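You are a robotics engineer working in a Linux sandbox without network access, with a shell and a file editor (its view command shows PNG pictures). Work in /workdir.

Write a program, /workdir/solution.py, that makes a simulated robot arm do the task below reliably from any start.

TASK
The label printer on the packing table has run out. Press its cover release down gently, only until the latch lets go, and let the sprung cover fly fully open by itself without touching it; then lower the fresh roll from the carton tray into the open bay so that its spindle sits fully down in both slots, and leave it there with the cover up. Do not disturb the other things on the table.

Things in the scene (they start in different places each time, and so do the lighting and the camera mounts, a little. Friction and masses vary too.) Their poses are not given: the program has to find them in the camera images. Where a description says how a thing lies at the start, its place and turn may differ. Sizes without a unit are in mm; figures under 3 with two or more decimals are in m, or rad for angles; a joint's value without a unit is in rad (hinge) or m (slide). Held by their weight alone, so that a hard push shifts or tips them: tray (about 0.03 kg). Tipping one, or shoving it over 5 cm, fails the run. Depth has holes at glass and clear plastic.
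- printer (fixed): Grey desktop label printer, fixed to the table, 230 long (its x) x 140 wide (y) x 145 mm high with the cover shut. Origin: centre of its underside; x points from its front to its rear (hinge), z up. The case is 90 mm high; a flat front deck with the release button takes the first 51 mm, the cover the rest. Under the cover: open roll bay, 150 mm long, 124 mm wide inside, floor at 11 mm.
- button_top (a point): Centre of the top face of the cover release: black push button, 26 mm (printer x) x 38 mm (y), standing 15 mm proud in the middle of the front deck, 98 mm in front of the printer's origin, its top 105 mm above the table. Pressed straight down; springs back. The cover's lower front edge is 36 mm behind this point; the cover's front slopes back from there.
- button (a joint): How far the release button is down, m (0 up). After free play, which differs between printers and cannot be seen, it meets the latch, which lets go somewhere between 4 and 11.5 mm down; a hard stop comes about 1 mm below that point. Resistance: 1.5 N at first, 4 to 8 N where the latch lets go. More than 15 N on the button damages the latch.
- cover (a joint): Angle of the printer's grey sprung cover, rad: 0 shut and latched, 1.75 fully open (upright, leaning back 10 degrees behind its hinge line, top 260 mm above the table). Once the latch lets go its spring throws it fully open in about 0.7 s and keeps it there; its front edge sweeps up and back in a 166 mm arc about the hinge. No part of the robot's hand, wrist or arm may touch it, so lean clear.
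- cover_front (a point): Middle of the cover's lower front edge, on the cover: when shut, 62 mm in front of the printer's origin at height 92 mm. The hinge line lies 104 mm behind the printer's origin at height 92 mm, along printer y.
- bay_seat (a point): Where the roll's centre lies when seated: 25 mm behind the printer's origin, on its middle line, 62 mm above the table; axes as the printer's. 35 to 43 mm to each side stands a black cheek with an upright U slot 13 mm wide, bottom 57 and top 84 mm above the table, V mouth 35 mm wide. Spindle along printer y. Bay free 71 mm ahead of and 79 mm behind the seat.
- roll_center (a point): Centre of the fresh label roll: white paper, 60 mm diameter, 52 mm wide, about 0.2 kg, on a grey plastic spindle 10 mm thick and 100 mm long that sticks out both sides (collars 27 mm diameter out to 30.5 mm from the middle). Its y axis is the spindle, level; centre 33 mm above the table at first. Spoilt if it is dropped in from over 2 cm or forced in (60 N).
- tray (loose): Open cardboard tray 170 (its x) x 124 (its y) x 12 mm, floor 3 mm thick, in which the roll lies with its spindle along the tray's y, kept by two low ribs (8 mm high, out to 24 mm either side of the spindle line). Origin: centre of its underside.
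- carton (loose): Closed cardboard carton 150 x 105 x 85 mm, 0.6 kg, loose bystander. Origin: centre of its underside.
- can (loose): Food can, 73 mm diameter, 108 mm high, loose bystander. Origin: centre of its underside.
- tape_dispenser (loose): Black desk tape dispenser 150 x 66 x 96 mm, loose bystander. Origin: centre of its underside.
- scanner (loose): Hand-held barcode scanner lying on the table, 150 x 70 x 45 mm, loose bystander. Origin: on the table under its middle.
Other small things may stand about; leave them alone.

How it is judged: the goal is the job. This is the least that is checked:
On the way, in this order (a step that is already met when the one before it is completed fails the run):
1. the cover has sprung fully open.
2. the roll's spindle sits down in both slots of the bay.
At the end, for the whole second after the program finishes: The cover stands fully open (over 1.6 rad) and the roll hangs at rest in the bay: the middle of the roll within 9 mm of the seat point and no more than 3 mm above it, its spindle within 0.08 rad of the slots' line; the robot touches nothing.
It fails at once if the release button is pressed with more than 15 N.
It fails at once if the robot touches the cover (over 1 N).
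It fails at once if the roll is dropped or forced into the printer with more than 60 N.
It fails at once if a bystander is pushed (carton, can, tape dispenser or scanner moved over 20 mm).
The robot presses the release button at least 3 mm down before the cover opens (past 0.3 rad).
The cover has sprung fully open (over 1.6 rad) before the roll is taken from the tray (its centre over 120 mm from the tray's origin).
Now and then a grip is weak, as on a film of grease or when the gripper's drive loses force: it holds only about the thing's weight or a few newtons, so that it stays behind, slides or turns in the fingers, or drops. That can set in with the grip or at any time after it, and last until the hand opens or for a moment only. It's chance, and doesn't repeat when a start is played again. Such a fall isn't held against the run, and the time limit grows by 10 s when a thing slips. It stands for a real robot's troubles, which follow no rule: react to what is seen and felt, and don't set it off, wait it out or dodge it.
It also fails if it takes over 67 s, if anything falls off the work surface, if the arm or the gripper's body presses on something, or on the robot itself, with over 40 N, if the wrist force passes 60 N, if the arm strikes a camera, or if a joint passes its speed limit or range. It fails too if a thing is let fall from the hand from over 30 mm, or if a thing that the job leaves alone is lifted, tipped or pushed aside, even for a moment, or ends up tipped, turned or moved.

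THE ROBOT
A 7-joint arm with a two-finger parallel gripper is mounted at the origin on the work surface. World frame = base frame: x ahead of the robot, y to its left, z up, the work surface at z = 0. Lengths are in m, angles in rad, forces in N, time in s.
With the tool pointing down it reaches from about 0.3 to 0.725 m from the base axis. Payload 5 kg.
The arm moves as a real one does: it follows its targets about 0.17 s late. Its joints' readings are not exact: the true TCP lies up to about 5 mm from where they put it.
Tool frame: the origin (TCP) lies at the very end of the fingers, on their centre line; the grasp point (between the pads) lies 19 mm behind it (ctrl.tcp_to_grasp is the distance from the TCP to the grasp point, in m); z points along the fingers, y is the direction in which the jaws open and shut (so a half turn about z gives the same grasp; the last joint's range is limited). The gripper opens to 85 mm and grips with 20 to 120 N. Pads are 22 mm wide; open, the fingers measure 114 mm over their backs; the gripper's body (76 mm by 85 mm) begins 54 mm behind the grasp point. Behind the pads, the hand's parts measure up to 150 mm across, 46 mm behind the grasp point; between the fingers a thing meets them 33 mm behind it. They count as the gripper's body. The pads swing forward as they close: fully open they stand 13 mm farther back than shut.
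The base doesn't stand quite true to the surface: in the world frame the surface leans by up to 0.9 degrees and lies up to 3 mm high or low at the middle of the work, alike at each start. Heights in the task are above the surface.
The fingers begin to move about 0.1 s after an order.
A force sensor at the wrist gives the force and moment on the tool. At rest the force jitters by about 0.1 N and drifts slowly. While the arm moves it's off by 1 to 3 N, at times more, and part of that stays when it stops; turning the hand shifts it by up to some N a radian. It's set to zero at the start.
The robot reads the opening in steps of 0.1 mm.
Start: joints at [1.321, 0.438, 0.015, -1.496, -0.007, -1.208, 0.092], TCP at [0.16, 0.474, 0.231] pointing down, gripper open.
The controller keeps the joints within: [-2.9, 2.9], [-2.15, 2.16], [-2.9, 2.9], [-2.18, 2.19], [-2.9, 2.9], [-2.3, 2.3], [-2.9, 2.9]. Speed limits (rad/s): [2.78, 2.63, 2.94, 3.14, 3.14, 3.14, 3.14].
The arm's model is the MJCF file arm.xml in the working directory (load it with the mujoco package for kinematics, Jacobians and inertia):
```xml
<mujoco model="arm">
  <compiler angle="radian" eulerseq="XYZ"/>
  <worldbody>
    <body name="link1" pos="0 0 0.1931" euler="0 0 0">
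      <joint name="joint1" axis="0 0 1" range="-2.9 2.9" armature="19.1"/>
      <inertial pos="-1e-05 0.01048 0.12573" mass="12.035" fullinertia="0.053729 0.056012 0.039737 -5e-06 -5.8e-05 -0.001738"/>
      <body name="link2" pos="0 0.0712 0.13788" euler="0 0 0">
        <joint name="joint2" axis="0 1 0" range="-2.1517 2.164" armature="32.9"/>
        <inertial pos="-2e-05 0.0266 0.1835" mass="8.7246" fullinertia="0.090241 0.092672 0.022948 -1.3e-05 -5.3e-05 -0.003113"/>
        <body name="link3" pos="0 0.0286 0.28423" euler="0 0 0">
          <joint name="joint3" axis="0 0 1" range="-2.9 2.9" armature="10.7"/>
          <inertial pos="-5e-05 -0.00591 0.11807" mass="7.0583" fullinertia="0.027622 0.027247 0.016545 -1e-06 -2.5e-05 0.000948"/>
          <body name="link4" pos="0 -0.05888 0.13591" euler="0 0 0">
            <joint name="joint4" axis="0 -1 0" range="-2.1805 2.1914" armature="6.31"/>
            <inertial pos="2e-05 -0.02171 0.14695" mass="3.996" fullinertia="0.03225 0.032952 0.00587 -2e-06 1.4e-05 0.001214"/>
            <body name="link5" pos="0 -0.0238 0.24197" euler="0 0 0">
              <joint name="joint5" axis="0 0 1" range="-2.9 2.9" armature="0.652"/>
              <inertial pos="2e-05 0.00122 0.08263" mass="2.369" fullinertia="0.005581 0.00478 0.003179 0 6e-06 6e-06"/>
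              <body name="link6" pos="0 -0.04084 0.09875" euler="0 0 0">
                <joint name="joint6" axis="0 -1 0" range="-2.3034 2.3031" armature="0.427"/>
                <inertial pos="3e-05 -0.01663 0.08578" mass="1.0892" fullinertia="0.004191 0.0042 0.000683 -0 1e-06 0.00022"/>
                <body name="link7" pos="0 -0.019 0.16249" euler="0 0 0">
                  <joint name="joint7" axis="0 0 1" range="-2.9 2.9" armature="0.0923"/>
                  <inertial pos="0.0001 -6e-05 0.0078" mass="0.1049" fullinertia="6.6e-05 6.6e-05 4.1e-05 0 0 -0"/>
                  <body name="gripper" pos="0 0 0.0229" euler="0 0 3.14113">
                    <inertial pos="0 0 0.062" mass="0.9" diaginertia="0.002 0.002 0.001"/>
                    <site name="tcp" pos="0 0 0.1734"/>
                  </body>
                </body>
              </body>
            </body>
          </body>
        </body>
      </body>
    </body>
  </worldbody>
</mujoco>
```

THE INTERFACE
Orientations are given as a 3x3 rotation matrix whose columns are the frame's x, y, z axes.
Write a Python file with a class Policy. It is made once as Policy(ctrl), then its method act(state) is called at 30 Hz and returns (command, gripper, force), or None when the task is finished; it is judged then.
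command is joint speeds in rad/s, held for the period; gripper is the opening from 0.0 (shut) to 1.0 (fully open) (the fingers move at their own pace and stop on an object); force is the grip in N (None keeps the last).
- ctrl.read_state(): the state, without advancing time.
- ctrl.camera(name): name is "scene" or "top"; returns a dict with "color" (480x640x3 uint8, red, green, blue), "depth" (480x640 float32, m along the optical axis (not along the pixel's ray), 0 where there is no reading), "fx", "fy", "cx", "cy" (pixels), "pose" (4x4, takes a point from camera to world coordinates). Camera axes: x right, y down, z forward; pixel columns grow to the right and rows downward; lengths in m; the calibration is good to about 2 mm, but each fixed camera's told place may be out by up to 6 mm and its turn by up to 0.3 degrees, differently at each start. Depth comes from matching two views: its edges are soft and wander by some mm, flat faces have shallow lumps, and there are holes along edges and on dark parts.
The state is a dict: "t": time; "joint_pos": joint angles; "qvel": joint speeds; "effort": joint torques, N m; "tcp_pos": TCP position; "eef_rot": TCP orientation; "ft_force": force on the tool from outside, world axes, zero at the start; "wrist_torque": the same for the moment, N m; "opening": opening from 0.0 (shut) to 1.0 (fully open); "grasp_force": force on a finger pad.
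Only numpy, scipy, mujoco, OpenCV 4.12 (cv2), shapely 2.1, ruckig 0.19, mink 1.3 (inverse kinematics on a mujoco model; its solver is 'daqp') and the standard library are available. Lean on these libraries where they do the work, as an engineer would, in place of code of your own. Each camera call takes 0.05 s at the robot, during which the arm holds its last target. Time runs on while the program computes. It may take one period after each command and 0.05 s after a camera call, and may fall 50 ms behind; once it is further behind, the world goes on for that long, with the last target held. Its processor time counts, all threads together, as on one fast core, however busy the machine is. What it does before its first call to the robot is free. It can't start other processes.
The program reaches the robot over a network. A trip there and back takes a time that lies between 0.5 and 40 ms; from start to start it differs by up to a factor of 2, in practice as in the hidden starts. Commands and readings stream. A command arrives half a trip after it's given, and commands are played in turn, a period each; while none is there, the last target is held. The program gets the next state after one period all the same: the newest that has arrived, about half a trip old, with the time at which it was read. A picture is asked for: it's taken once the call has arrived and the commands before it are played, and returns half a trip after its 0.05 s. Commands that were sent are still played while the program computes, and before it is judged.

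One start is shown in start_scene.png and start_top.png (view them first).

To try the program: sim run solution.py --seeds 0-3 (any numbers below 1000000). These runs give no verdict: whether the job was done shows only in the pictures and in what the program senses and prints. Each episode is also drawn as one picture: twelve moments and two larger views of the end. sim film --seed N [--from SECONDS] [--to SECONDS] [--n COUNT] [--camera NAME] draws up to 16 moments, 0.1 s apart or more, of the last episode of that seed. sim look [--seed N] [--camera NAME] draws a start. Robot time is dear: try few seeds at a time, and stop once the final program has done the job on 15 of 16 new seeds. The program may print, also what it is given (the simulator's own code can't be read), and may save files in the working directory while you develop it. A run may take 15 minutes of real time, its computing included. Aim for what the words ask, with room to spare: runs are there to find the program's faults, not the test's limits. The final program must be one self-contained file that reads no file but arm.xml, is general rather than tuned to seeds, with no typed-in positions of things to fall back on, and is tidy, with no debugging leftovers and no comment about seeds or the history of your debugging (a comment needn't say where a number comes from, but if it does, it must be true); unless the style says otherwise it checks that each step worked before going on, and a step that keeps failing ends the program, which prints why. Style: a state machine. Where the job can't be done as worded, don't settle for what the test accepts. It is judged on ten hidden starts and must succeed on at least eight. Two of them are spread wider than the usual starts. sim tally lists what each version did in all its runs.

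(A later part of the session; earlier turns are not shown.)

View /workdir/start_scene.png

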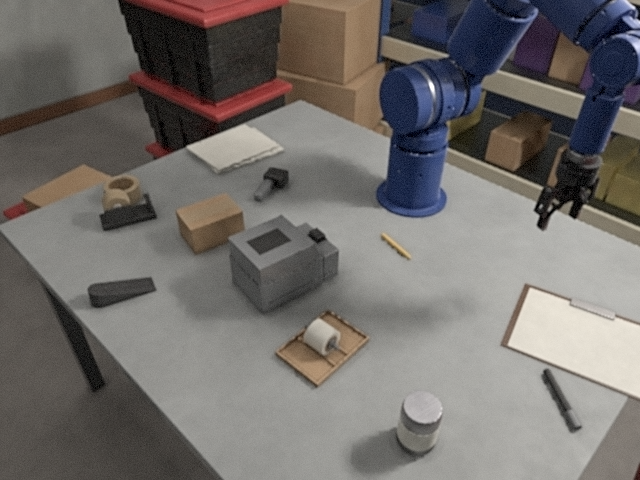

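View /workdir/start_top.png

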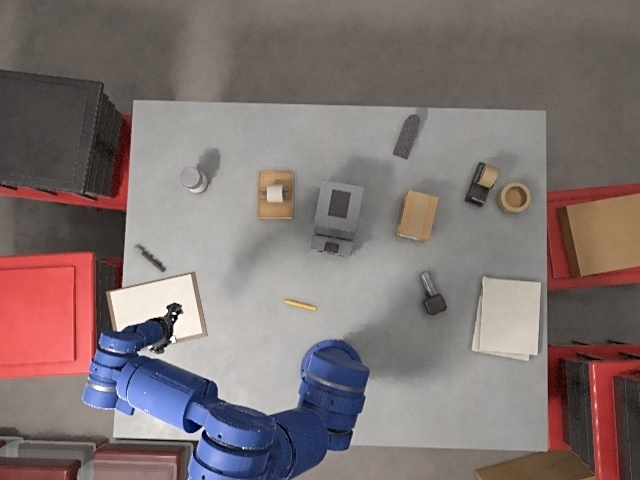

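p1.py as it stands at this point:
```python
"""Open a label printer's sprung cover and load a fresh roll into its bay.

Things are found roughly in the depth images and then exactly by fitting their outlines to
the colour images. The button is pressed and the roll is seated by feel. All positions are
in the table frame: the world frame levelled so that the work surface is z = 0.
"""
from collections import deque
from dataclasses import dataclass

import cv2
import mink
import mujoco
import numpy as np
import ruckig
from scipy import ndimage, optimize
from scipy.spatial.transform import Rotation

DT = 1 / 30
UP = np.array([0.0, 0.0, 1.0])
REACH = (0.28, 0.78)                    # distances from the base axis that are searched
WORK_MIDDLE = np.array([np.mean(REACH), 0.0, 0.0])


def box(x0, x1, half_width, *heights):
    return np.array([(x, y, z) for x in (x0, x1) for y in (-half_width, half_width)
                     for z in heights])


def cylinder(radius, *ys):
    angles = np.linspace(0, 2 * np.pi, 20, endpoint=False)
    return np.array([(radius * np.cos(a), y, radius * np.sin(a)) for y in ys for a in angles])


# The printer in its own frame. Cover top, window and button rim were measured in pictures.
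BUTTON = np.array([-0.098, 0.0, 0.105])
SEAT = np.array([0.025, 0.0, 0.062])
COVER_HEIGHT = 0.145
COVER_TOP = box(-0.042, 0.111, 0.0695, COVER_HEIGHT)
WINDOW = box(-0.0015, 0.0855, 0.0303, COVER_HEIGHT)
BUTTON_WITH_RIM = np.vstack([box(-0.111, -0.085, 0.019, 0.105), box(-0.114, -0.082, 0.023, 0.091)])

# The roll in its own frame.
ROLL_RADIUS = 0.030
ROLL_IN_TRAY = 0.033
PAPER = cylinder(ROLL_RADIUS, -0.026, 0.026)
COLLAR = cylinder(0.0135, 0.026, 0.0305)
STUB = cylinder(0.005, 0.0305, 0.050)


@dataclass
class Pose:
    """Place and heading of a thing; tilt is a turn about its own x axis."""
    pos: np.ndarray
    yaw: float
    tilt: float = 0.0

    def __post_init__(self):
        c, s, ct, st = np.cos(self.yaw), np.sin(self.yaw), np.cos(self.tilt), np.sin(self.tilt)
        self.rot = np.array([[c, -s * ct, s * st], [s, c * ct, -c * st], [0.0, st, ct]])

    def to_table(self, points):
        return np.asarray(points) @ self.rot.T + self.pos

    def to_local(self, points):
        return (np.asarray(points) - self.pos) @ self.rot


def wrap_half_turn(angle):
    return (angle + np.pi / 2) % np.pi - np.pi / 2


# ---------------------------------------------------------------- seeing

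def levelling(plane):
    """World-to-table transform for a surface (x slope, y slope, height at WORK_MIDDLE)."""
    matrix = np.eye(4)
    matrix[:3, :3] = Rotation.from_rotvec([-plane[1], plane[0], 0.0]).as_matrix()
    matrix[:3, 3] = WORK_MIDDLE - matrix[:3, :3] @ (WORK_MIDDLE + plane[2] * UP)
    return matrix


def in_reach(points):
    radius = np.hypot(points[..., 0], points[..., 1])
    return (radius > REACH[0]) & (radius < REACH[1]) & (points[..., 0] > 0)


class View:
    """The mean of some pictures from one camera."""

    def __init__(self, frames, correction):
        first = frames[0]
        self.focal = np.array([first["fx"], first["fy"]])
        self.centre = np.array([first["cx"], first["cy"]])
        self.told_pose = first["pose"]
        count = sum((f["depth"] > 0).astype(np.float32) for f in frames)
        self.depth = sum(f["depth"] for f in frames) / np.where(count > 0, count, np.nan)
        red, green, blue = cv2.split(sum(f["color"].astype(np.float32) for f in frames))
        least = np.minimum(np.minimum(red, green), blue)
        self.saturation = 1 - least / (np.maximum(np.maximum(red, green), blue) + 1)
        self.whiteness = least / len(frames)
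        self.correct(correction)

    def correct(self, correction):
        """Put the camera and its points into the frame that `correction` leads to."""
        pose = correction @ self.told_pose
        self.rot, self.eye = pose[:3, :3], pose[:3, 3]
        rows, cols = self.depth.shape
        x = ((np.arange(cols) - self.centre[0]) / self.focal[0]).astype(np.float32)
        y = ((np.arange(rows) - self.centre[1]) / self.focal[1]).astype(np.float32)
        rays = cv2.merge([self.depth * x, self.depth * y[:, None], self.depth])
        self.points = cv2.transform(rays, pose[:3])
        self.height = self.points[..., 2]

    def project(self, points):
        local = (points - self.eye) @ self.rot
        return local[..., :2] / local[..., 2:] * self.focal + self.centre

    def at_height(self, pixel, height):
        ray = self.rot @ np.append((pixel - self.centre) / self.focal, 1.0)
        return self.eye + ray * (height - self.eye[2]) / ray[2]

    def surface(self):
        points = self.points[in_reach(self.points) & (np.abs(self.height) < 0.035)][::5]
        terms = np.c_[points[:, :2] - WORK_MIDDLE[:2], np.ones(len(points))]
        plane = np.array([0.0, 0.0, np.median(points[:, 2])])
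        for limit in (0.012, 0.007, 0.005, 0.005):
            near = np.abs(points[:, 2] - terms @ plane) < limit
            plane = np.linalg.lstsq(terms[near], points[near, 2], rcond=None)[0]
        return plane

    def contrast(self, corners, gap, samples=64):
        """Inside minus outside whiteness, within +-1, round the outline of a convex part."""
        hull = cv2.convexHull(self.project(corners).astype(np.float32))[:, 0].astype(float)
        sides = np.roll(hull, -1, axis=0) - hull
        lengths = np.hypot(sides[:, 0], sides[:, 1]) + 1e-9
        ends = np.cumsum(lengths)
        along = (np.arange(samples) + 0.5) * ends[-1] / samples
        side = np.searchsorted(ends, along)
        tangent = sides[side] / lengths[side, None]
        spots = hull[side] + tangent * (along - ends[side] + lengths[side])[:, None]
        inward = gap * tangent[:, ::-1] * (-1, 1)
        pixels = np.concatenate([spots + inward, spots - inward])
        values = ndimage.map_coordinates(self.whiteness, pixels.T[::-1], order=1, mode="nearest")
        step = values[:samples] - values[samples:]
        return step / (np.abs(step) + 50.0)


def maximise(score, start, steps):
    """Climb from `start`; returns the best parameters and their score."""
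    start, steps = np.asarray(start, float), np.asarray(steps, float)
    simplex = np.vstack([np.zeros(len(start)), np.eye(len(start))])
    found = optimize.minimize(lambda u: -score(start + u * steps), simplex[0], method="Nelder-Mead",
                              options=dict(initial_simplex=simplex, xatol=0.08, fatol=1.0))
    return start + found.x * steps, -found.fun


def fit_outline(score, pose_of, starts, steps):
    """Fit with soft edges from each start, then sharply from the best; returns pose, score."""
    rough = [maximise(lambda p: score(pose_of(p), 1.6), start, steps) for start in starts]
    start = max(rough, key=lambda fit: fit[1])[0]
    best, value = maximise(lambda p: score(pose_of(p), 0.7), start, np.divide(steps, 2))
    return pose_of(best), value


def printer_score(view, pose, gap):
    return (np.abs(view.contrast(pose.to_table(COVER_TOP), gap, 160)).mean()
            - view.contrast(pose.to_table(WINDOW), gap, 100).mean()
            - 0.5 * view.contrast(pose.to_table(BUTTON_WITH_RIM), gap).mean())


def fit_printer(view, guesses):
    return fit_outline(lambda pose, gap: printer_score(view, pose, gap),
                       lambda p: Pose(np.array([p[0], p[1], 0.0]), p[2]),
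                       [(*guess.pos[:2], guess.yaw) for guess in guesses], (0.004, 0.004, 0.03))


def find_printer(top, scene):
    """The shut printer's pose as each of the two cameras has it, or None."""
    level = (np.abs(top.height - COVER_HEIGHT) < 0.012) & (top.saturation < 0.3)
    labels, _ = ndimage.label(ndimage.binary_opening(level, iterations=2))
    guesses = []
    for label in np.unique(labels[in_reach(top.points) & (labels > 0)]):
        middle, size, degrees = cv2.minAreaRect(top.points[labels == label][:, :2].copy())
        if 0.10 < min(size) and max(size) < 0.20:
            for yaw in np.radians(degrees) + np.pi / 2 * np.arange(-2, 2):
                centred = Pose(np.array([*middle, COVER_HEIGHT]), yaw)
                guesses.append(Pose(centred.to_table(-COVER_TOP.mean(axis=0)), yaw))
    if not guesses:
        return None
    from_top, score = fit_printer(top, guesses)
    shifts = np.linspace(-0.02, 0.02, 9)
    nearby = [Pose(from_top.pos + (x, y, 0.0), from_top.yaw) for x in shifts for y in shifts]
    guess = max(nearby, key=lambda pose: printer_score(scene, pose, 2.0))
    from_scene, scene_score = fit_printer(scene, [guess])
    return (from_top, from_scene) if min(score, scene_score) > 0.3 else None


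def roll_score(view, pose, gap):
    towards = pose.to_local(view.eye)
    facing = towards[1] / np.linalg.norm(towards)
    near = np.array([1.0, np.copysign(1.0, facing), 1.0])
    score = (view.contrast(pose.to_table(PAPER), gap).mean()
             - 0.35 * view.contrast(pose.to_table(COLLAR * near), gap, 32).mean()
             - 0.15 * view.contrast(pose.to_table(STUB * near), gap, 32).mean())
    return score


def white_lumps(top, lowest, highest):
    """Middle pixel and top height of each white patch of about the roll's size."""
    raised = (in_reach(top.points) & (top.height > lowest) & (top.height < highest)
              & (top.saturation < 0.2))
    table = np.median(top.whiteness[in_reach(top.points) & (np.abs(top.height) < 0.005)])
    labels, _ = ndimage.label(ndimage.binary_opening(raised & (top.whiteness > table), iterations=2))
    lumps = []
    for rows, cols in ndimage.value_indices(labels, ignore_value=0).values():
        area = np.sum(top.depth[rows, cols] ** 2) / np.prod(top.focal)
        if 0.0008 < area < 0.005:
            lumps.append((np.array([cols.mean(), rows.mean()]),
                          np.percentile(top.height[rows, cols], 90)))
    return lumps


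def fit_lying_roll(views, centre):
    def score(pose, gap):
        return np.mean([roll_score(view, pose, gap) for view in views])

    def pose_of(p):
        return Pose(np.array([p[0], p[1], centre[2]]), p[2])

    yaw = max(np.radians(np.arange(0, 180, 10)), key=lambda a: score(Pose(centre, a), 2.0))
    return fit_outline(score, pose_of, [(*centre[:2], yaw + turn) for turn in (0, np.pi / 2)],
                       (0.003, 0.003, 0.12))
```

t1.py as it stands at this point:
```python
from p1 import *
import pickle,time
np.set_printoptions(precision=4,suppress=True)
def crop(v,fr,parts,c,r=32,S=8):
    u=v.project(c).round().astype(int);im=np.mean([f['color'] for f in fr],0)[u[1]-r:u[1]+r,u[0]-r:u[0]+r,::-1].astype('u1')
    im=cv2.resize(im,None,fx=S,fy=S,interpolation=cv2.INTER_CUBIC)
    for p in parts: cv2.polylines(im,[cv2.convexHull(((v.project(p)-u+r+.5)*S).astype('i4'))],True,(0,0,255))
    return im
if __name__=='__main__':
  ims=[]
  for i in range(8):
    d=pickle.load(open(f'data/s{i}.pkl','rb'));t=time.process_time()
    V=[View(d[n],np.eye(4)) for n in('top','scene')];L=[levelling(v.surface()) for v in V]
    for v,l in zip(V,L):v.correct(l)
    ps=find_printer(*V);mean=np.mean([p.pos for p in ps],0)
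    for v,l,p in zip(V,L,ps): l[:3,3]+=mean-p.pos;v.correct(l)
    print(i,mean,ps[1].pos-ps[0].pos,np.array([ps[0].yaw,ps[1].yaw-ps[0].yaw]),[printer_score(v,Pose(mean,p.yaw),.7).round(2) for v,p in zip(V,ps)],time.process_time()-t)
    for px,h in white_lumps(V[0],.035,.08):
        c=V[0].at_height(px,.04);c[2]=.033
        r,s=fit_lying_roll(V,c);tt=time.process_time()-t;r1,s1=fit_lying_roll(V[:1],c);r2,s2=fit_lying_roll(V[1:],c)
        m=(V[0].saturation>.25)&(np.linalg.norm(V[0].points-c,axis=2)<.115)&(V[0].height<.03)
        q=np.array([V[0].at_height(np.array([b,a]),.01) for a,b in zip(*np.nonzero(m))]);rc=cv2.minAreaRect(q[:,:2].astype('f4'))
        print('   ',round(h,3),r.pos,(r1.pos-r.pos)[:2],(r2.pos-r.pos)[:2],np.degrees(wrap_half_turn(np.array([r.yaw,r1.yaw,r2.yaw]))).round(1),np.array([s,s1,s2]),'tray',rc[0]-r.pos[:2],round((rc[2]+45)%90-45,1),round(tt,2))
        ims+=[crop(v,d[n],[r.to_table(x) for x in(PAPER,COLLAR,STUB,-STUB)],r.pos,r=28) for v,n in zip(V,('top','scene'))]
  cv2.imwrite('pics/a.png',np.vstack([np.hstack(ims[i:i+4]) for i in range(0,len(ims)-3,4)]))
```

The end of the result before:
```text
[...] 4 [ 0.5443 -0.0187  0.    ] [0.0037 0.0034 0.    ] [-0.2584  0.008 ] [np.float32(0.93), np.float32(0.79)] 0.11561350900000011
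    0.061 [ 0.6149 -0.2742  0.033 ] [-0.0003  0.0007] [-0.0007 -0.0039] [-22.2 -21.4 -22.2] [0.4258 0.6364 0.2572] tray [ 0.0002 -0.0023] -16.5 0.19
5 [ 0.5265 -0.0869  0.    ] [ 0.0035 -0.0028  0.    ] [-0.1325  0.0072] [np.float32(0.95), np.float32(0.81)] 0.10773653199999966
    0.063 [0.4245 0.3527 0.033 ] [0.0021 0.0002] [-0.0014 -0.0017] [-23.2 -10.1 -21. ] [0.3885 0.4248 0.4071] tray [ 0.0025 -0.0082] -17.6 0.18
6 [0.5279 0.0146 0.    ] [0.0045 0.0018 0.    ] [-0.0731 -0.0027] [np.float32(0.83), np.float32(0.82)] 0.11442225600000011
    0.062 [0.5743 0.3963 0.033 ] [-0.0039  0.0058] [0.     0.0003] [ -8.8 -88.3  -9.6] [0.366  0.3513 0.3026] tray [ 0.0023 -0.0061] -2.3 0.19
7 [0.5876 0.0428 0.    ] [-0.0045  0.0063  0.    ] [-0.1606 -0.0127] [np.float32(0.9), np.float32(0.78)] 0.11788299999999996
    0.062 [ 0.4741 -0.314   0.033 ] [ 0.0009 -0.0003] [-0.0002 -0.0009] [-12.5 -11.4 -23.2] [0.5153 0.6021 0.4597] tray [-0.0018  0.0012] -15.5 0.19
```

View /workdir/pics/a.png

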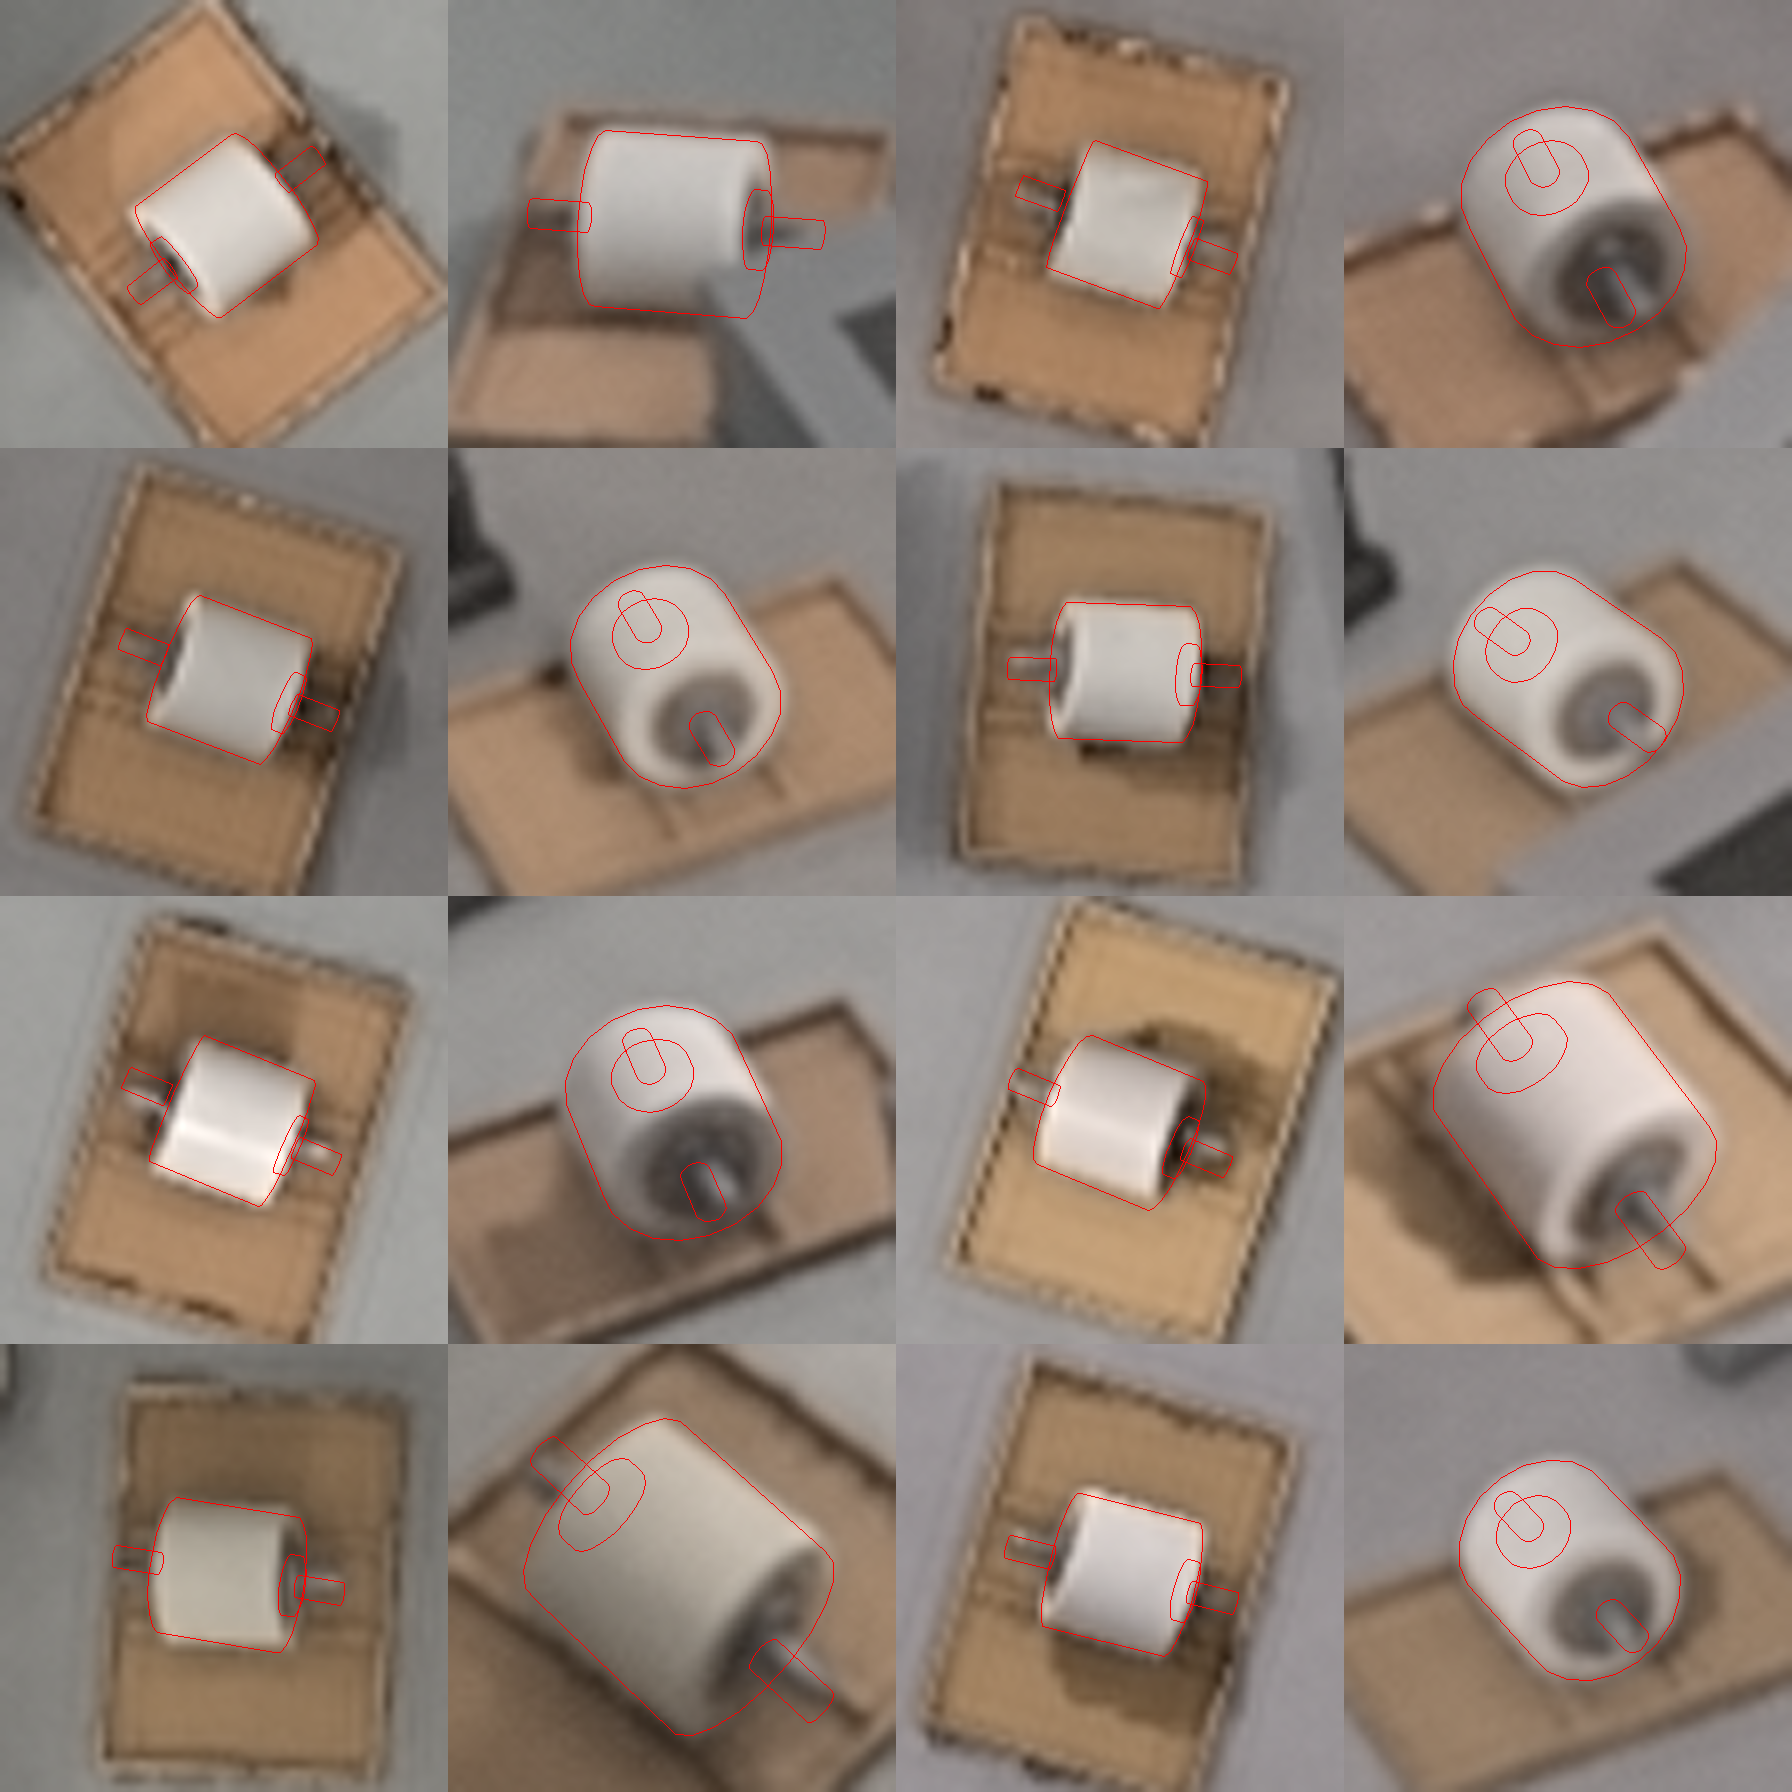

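```bash
cd /workdir; python3 - <<'E'
s=open('p1.py').read()
s=s.replace("COLLAR = cylinder(0.0135, 0.026, 0.0305)\nSTUB = cylinder(0.005, 0.0305, 0.050)\n","CORE = cylinder(0.0195, 0.0265)\n").replace("# The roll in its own frame.","# The roll in its own frame. The dark core on its end face was measured in pictures.")
a=s.index("    score = (view.contrast(pose.to_table(PAPER)");b=s.index("def white_lumps")
s=s[:a]+'''    return (view.contrast(pose.to_table(PAPER), gap).mean()
            - abs(facing) * view.contrast(pose.to_table(CORE * near), gap, 40).mean())


'''+s[b:]
open('p1.py','w').write(s)
E
sed -i 's/(PAPER,COLLAR,STUB,-STUB)/(PAPER,CORE,-CORE)/' t1.py
for r in 0.018 0.0205 0.0195; do sed -i "s/^CORE = cylinder([0-9.]*/CORE = cylinder($r/" p1.py; echo $r; OMP_NUM_THREADS=1 python3 -B t1.py | grep tray; rm -rf __pycache__; done
```

```text
0.018
    0.064 [ 0.5107 -0.1631  0.033 ] [ 0.0022 -0.0015] [0.0119 0.0037] [ 35.2 -53.3 -38.8] [0.428  0.454  0.3552] tray [ 0.0024 -0.0009] 37.5 0.17
    0.063 [ 0.5456 -0.2045  0.033 ] [ 0.0011 -0.0003] [-0.0008 -0.    ] [-17.3 -16.4 -16.7] [0.4892 0.5147 0.4753] tray [0.0014 0.0031] -15.0 0.14
    0.061 [ 0.5287 -0.2917  0.033 ] [ 0.0004 -0.0005] [-0.0001  0.0005] [-18.1 -16.3 -19.3] [0.5913 0.4734 0.7169] tray [-0.0014 -0.0005] -17.3 0.14
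    0.065 [ 0.5733 -0.3549  0.033 ] [-0.0006  0.0007] [-0.0008 -0.0017] [-5.7 -4.3 -6.9] [0.6278 0.5729 0.7155] tray [-0.0023 -0.0004] -4.7 0.15
    0.061 [ 0.614  -0.2741  0.033 ] [-0.0004  0.0001] [-0.0003 -0.002 ] [-18.3 -18.  -17.2] [0.4588 0.5726 0.3491] tray [ 0.001  -0.0024] -16.5 0.14
    0.063 [0.4244 0.3519 0.033 ] [0.0026 0.0059] [-0.0012 -0.0005] [-18.4  73.2 -20.3] [0.4182 0.3963 0.4841] tray [ 0.0026 -0.0075] -17.6 0.15
    0.062 [0.5744 0.396  0.033 ] [ 0.0001 -0.    ] [-0.0004  0.0003] [-4.  -3.  -5.6] [0.374  0.4393 0.3138] tray [ 0.0022 -0.0058] -2.3 0.16
    0.062 [ 0.4743 -0.3134  0.033 ] [ 0.0009 -0.0003] [-0.0009 -0.0002] [-15.7 -15.9 -16.1] [0.608  0.5428 0.6847] tray [-0.002   0.0006] -15.5 0.17
0.0205
    0.064 [ 0.5109 -0.1631  0.033 ] [ 0.0019 -0.0016] [0.0106 0.0023] [ 35.  -53.3 -40.9] [0.423  0.4538 0.345 ] tray [ 0.0023 -0.0009] 37.5 0.19
    0.063 [ 0.5456 -0.2045  0.033 ] [ 0.0012 -0.0002] [-0.0008 -0.0007] [-16.6 -16.8 -15.9] [0.4909 0.5148 0.4815] tray [0.0015 0.0032] -15.0 0.18
    0.061 [ 0.5287 -0.2918  0.033 ] [ 0.0004 -0.0005] [-0.0002  0.0001] [-17.8 -16.4 -18.7] [0.5913 0.4685 0.7173] tray [-0.0013 -0.0004] -17.3 0.18
    0.065 [ 0.5733 -0.3551  0.033 ] [-0.001  0.001] [-0.0003 -0.0018] [-5.6 83.3 -5.1] [0.6245 0.4679 0.7204] tray [-0.0023 -0.0002] -4.7 0.19
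    0.061 [ 0.6138 -0.2742  0.033 ] [-0.0002  0.0003] [-0.0002 -0.0027] [-17.2 -18.1 -15.2] [0.4755 0.573  0.3928] tray [ 0.0013 -0.0023] -16.5 0.17
    0.063 [0.4246 0.3519 0.033 ] [0.0025 0.0059] [-0.0015 -0.0006] [-17.8  73.3 -19. ] [0.422  0.3963 0.4861] tray [ 0.0025 -0.0075] -17.6 0.17
    0.062 [0.5743 0.3961 0.033 ] [ 0.     -0.0002] [-0.0003  0.0004] [-4.  -2.6 -5.9] [0.3827 0.4476 0.3242] tray [ 0.0022 -0.0059] -2.3 0.16
    0.062 [ 0.4743 -0.3137  0.033 ] [ 0.0009 -0.0003] [-0.0011 -0.0005] [-15.4 -15.4 -15.4] [0.6162 0.5389 0.7076] tray [-0.002   0.0009] -15.5 0.18
0.0195
    0.064 [ 0.5108 -0.163   0.033 ] [ 0.0019 -0.0017] [0.0109 0.0025] [ 35.2 -53.3 -40.6] [0.4257 0.4538 0.3506] tray [ 0.0023 -0.001 ] 37.5 0.17
    0.063 [ 0.5456 -0.2044  0.033 ] [ 0.0011 -0.0003] [-0.0006 -0.0002] [-16.7 -16.9 -16.8] [0.4945 0.5148 0.4865] tray [0.0015 0.0031] -15.0 0.17
    0.061 [ 0.5286 -0.2917  0.033 ] [ 0.0005 -0.0005] [-0.0003  0.0002] [-18.  -16.3 -18.9] [0.597  0.4705 0.7285] tray [-0.0013 -0.0005] -17.3 0.16
    0.065 [ 0.5733 -0.355   0.033 ] [-0.0006  0.0008] [-0.0005 -0.0017] [-5.6 -4.5 -6.4] [0.6323 0.568  0.7283] tray [-0.0022 -0.0003] -4.7 0.18
    0.061 [ 0.614  -0.2741  0.033 ] [-0.0004  0.0001] [ 0.0003 -0.0004] [-17.4 -18.3 -16.6] [0.4726 0.5729 0.3772] tray [ 0.0011 -0.0024] -16.5 0.16
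    0.063 [0.4246 0.3519 0.033 ] [0.0025 0.0059] [-0.0015 -0.0006] [-17.9  73.2 -19.4] [0.4234 0.3963 0.4907] tray [ 0.0024 -0.0074] -17.6 0.17
    0.062 [0.5744 0.3961 0.033 ] [ 0.     -0.0003] [-0.0005  0.0002] [-4.2 -2.7 -6.5] [0.3805 0.4452 0.3226] tray [ 0.0022 -0.0059] -2.3 0.18
    0.062 [ 0.4742 -0.3135  0.033 ] [ 0.0009 -0.0003] [-0.0009 -0.0004] [-15.4 -15.7 -15.7] [0.619  0.5412 0.7103] tray [-0.002   0.0007] -15.5 0.19
```

```bash
cd /workdir; python3 - <<'E'
s=open('p1.py').read()
s=s[:s.index("def fit_lying_roll")]+'''def fit_lying_roll(views, centre, yaws):
    return fit_outline(lambda pose, gap: np.mean([roll_score(view, pose, gap) for view in views]),
                       lambda p: Pose(np.array([p[0], p[1], centre[2]]), p[2]),
                       [(*centre[:2], yaw) for yaw in yaws], (0.003, 0.003, 0.12))


def tray_round(top, centre):
    """Pose of the cardboard tray that lies round `centre`, or None."""
    brown = ((np.linalg.norm(top.points - centre, axis=2) < 0.13) & (top.height < 0.03)
             & (top.saturation > 0.22))
    labels, count = ndimage.label(ndimage.binary_dilation(brown, iterations=1))
    if count == 0:
        return None
    largest = brown & (labels == np.bincount(labels[brown]).argmax())
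    middle, size, degrees = cv2.minAreaRect(top.points[largest][:, :2].copy())
    if not np.allclose(sorted(size), (0.124, 0.170), atol=0.022):
        return None
    return Pose(np.array([*middle, 0.0]), np.radians(degrees + 90 * (size[1] > size[0])))


def find_roll_in_tray(top, scene):
    """Poses of the roll and of its tray, or None."""
    for pixel, _ in white_lumps(top, 0.035, 0.08):
        centre = top.at_height(pixel, ROLL_IN_TRAY)
        tray = tray_round(top, centre)
        if tray is not None:
            roll, score = fit_lying_roll((top, scene), centre, [tray.yaw])
            if score > 0.15:
                return Pose(roll.pos, tray.yaw), tray
    return None


def cover_stands_open(views, printer):
    """Whether the upper end of the cover is seen where it stands when fully open."""
    seen = 0
    for view in views:
        x, y, _ = printer.to_local(view.points[(view.height > 0.19) & (view.height < 0.27)]).T
        seen += np.count_nonzero((x > 0.125) & (x < 0.21) & (np.abs(y) < 0.07))
    return seen > 300


'''
open('p1.py','w').write(s)
E
cat > p2.py <<'E'
# ---------------------------------------------------------------- moving

def hand_rotation(heading, lean, twist):
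    """Fingers down, the hand leaning back from `heading`; at zero twist the jaws lie across it."""
    return Rotation.from_euler("ZYZ", [heading, np.pi - lean, np.pi + twist]).as_matrix()


class Arm:
    """Turns a hand target (x, y, z, heading, lean, twist) into joint speeds."""

    SPEED = np.array([0.45, 0.45, 0.35, 1.3, 1.0, 1.6])
    JOINT_SPEED = 2.2

    def __init__(self):
        self.model = mujoco.MjModel.from_xml_path("arm.xml")
        self.model.jnt_range[:] *= 0.97
        self.model.jnt_range[3, 1] = -0.25      # the elbow never straightens
        self.config = mink.Configuration(self.model)
        self.hand = mink.FrameTask("tcp", "site", position_cost=10.0, orientation_cost=1.0)
        self.elbow_up = mink.PostureTask(self.model, cost=[0, 0, 0.1, 0, 0, 0, 0])
        self.limits = [mink.ConfigurationLimit(self.model)]

    def begin(self, state, to_table):
        self.config.update(state["joint_pos"])
        self.elbow_up.set_target(state["joint_pos"])
        self.to_table = to_table
        self.to_world = mink.SE3.from_matrix(to_table).inverse()
        heading = np.arctan2(state["eef_rot"][1, 0], state["eef_rot"][0, 0])
        self.target = np.array([*self.tcp(state), heading, 0.0, 0.0])
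        self.velocity = np.zeros(6)

    def tcp(self, state):
        return self.to_table[:3, :3] @ state["tcp_pos"] + self.to_table[:3, 3]

    def step_to(self, target):
        self.velocity = (target - self.target) / DT
        self.target = target
        self.hand.set_target(self.to_world @ mink.SE3.from_rotation_and_translation(
            mink.SO3.from_matrix(hand_rotation(*target[3:])), target[:3]))
        before = self.config.q
        for _ in range(2):
            speeds = mink.solve_ik(self.config, [self.hand, self.elbow_up], DT, "daqp",
                                   damping=1e-3, limits=self.limits)
            self.config.integrate_inplace(speeds, DT)
        speeds = (self.config.q - before) / DT
        speeds /= max(1.0, np.abs(speeds).max() / self.JOINT_SPEED)
        self.config.update(before + speeds * DT)
        return speeds

    def slide(self, velocity):
        return self.step_to(self.target + np.r_[velocity, 0.0, 0.0, 0.0] * DT)

    def path(self, *goals, pace=1.0):
        """Yields joint speeds through the goals, rounding the corners, to rest at the last."""
        planner, plan, step = ruckig.Ruckig(6, DT), ruckig.InputParameter(6), ruckig.OutputParameter(6)
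        plan.current_position, plan.current_velocity = self.target, self.velocity
        plan.max_velocity = self.SPEED * pace
        plan.max_acceleration, plan.max_jerk = self.SPEED * 2.5, self.SPEED * 15
        plan.synchronization = ruckig.Synchronization.Phase
        for goal in goals:
            plan.target_position = goal
            working = True
            while working:
                working = planner.update(plan, step) == ruckig.Result.Working
                step.pass_to_input(plan)
                yield self.step_to(np.array(step.new_position))
                if goal is not goals[-1] and np.max(np.abs(goal - self.target) / self.SPEED) < 0.02:
                    break


E
cat > p3.py <<'E'
# ---------------------------------------------------------------- the job
HOLD=np.zeros(7)
PRESS_LEAN=np.radians(17)
class Policy:
    def __init__(self, ctrl):
        self.ctrl=ctrl; self.arm=Arm(); self.jaws=1.0; self.grip=40.; self.forces=deque(maxlen=6)
        self.machine=self.run(); self.name='x'
    def act(self,state):
        self.state=state; self.forces.append(state['ft_force'])
        v=next(self.machine,None)
        return None if v is None else (v,self.jaws,self.grip)
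    def wait(self,s):
        for _ in range(round(s/DT)): yield self.arm.slide(np.zeros(3))
    def look(self,name,n):
        return View([self.ctrl.camera(name) for _ in range(n)], self.corrections[name])
    def feel(self,d,speed,lim,dist):
        yield from self.wait(.5); f0=np.mean(self.forces,0)
        for i in range(int(dist/speed/DT)):
            if -(self.state['ft_force']-f0)@d>lim: break
            yield self.arm.slide(d*speed)
        print(self.name,self.printer.to_local(self.arm.tcp(self.state)))
    def run(self):
        arm=self.arm
        self.corrections={n:np.eye(4) for n in('top','scene')}
        V=[self.look(n,4) for n in self.corrections]; pl=[v.surface() for v in V]; L=[levelling(p) for p in pl]
        for v,l in zip(V,L):v.correct(l)
        ps=find_printer(*V);P=self.printer=Pose(np.mean([p.pos for p in ps],0),(np.mean([p.yaw for p in ps])+np.pi)%(2*np.pi)-np.pi)
        for v,l,p,n in zip(V,L,ps,self.corrections): l[:3,3]+=P.pos-p.pos;v.correct(l);self.corrections[n]=l
        roll,tray=find_roll_in_tray(*V)
        arm.begin(self.state,levelling(np.mean(pl,0))); home=arm.target
        self.jaws=0.
        at=lambda p,*a:np.r_[P.to_table(p),P.yaw,a]
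        yield from arm.path(at(BUTTON+(0,0,.07),PRESS_LEAN,0),at(BUTTON+(.005,0,.015),PRESS_LEAN,0))
        self.name='touch'
        yield from self.wait(.5); f0=np.mean(self.forces,0);pk=0
        for i in range(500):
            f=(self.state['ft_force']-f0)[2];pk=max(pk,f)
            if f>10 or (pk>3.3 and f<pk-1.2):break
            yield arm.slide(-UP*(.006 if pk<1 else .002))
        self.name='up'
        yield from arm.path(at(BUTTON+(0,0,.07),PRESS_LEAN,0))
        yield from self.wait(.5)
        print('open',cover_stands_open([self.look(n,3) for n in self.corrections],P))
        self.jaws=1.;yaw=wrap_half_turn(roll.yaw);tw=np.pi/2;lean=.08
        yield from arm.path(np.r_[P.to_table((0,P.to_local(roll.pos)[1],.17)),yaw,lean,tw],np.r_[roll.pos[:2],.15,yaw,lean,tw],np.r_[roll.pos[:2],.08,yaw,lean,tw])
        self.name='down'
        yield from arm.path(np.r_[roll.pos[:2],.017,yaw,lean,tw],pace=.2)
        yield from self.wait(.3)
        self.name='close';self.jaws=0.
        yield from self.wait(1)
        self.name='carry'
        yield from arm.path(np.r_[roll.pos[:2],.13,yaw,lean,tw],at((.02,P.to_local(roll.pos)[1],.13),lean,tw),at((.025,0,.13),lean,tw))
        yield from self.wait(.4)
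        [self.look(n,3) for n in self.corrections]
        yield from arm.path(at((.025,0,.108),lean,tw));yield from self.wait(.3)
        self.look('scene',3)
        self.name='in';yield from self.feel(-UP,.01,4,.022)
        self.name='y+';yield from self.feel(P.rot[:,1],.006,3,.02);a=arm.tcp(self.state)
        yield from arm.path(arm.target-np.r_[P.rot[:,1]*.008,0,0,0])
        self.name='y-';yield from self.feel(-P.rot[:,1],.006,3,.02);b=arm.tcp(self.state)
        yield from arm.path(np.r_[(a+b)/2,arm.target[3:]])
        self.name='seat'
        yield from self.wait(.5); f0=np.mean(self.forces,0)
        for i in range(300):
            f=(self.state['ft_force']-f0)@P.rot
            if f[2]>6 and abs(f[0])<.3*f[2]:break
            yield arm.slide(P.rot@[np.clip(.001*(f[0]-np.clip(f[0],-.7,.7)),-.005,.005),0,-.006*np.clip(1-f[2]/9,-1,1)])
        print('seat',P.to_local(arm.tcp(self.state)))
        self.name='rel';yield from self.wait(.4)
        self.jaws=.83;yield from self.wait(.7)
        self.name='out'
        yield from arm.path(at((.02,0,.18),lean,tw),home)
        yield from self.wait(.3)
        [self.look(n,3) for n in self.corrections]
E
cat > devtail.py <<'E'

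import pickle as _pk
_P=Policy
class _C:
    def __init__(s,c,o): s.c=c;s.o=o;s.tcp_to_grasp=c.tcp_to_grasp
    def read_state(s): return s.c.read_state()
    def camera(s,n):
        f=s.c.camera(n)
        if s.o.fh is None:
            fn='/workdir/data/r_%d.pkl'%int(abs(f['pose'][0,3])*1e7);print('LOG',fn);s.o.fh=open(fn,'wb')
        _pk.dump(('cam',n,s.o.state['t'],s.o.name,f),s.o.fh);return f
class Policy(_P):
    def __init__(s,c):
        s.fh=None;s.last=None;s.tr=[];super().__init__(_C(c,s))
    def act(s,st):
        r=super().act(st)
        if s.name!=s.last:
            s.last=s.name;print('[%.1f %s]'%(st['t'],s.name),end=' ')
        if s.fh and hasattr(s.arm,'target'):
            _pk.dump(('st',st,s.name,s.arm.target,s.arm.tcp(st),s.printer.pos,s.printer.yaw,s.corrections,s.arm.config.q),s.fh);s.fh.flush()
        return r
E
cat > go.sh <<'E'
cd /workdir; cat p1.py p2.py p3.py > solution.py; cat solution.py devtail.py $2 > dev.py
sim run dev.py --seeds $1 > out.txt; cat out.txt
awk '/^seed/{s=$2;sub(":","",s)} /LOG/{system("mv "$NF" data/run"s".pkl")}' out.txt
E
cat > lg.py <<'E'
import pickle,numpy as np,cv2,sys
from p1 import *
np.set_printoptions(precision=4,suppress=True,linewidth=170)
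def load(s):
    f=open(f'data/run{s}.pkl','rb');S=[];C={}
    try:
        while 1:
            r=pickle.load(f)
            if r[0]=='st':S.append(r[1:])
            else:C.setdefault((round(r[2],2),r[3],r[1]),[]).append(r[4])
    except Exception: pass
    return S,C,Pose(S[-1][4],S[-1][5]),S[-1][6]
def plot(s,t0=0,t1=99,W=1800,H=170):
    S,C,P,_=load(s);S=[x for x in S if t0<=x[0]['t']<=t1];t=np.array([x[0]['t'] for x in S])
    F=np.array([x[0]['ft_force'] for x in S])@P.rot;M=np.array([x[0]['wrist_torque'] for x in S])@P.rot
    p=P.to_local([x[3] for x in S])*1e3;g=P.to_local([x[2][:3] for x in S])*1e3
    rows=[('F',F),('M',M),('x',np.c_[p[:,0],g[:,0]]),('y',np.c_[p[:,1],g[:,1]]),('z',np.c_[p[:,2],g[:,2]]),('open/gf',np.array([[x[0]['opening']*85,x[0]['grasp_force']] for x in S]))]
    out=[];X=lambda u:60+(u-t[0])/(t[-1]-t[0])*(W-70)
    for n,a in rows:
        h=H*2 if n=='F' else H
        im=np.full((h,W,3),255,'u1');lo,hi=a.min(),a.max()+1e-6;Y=lambda v:h-10-(v-lo)/(hi-lo)*(h-25)
        for v in np.linspace(lo,hi,h//34): cv2.line(im,(60,int(Y(v))),(W,int(Y(v))),(220,)*3);cv2.putText(im,'%.2f'%v,(0,int(Y(v))+4),0,.4,(0,0,0))
        for u in range(int(t[0])+1,int(t[-1])+1): cv2.line(im,(int(X(u)),0),(int(X(u)),h),(220,)*3);cv2.putText(im,str(u),(int(X(u)),h-1),0,.35,(0,0,0))
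        for k in range(a.shape[1]):cv2.polylines(im,[np.c_[X(t),Y(a[:,k])].astype('i4')],False,[(0,0,255),(0,150,0),(255,0,0)][k])
        for i in range(1,len(S)):
            if S[i][1]!=S[i-1][1] and n=='F':cv2.putText(im,'|'+S[i][1],(int(X(t[i])),12),0,.45,(0,0,0))
        cv2.putText(im,n,(65,30),0,.6,(0,0,0));out.append(im)
    cv2.imwrite('pics/p.png',np.vstack(out))
if __name__=='__main__': plot(sys.argv[1],*map(float,sys.argv[2:]))
E
bash go.sh 0-1; python3 lg.py 0; ls pics
```

View /workdir/pics/p.png

```text
seed 0: ran (49.53 s, 0.12 s of it while the program computed)
  peaks (forces smoothed over 0.04 s; joint_speed as a share of its limit): {'wrist_N': 23.28, 'joint_speed': 0.52}
  printed:
    LOG /workdir/data/r_2911687.pkl
    [0.0 x] [2.9 touch] [11.0 up] open True
    [15.2 down] [16.6 close] [17.6 carry] [22.1 in] in [0.02506897 0.0012222  0.08799653]
    [24.9 y+] y+ [0.02565592 0.0187354  0.08663399]
    [29.1 y-] y- [ 0.02534057 -0.00636124  0.08645463]
    [33.4 seat] seat [0.02607094 0.00640922 0.02853104]
    [43.9 rel] [45.0 out] 
seed 1: ran (42.23 s, 0.13 s of it while the program computed)
  peaks (forces smoothed over 0.04 s; joint_speed as a share of its limit): {'wrist_N': 19.47, 'joint_speed': 0.61}
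  printed:
    LOG /workdir/data/r_2735982.pkl
    [0.0 x] [2.7 touch] [10.0 up] open True
    [14.3 down] [15.7 close] [16.7 carry] [20.9 in] in [ 0.02540218 -0.00043861  0.08832092]
    [23.8 y+] y+ [0.02450833 0.00644559 0.08484256]
    [26.1 y-] y- [ 0.02559457 -0.01185172  0.08650053]
    [29.2 seat] seat [ 0.02563996 -0.00212503  0.04552018]
    [36.8 rel] [37.9 out] 
seed 0 drawn, picture: /workdir/pics/film_10_0.png
seed 1 drawn, picture: /workdir/pics/film_10_1.png
2 run
a.png
all_scene.png
all_top.png
film_10_0.png
film_10_1.png
p.png
```

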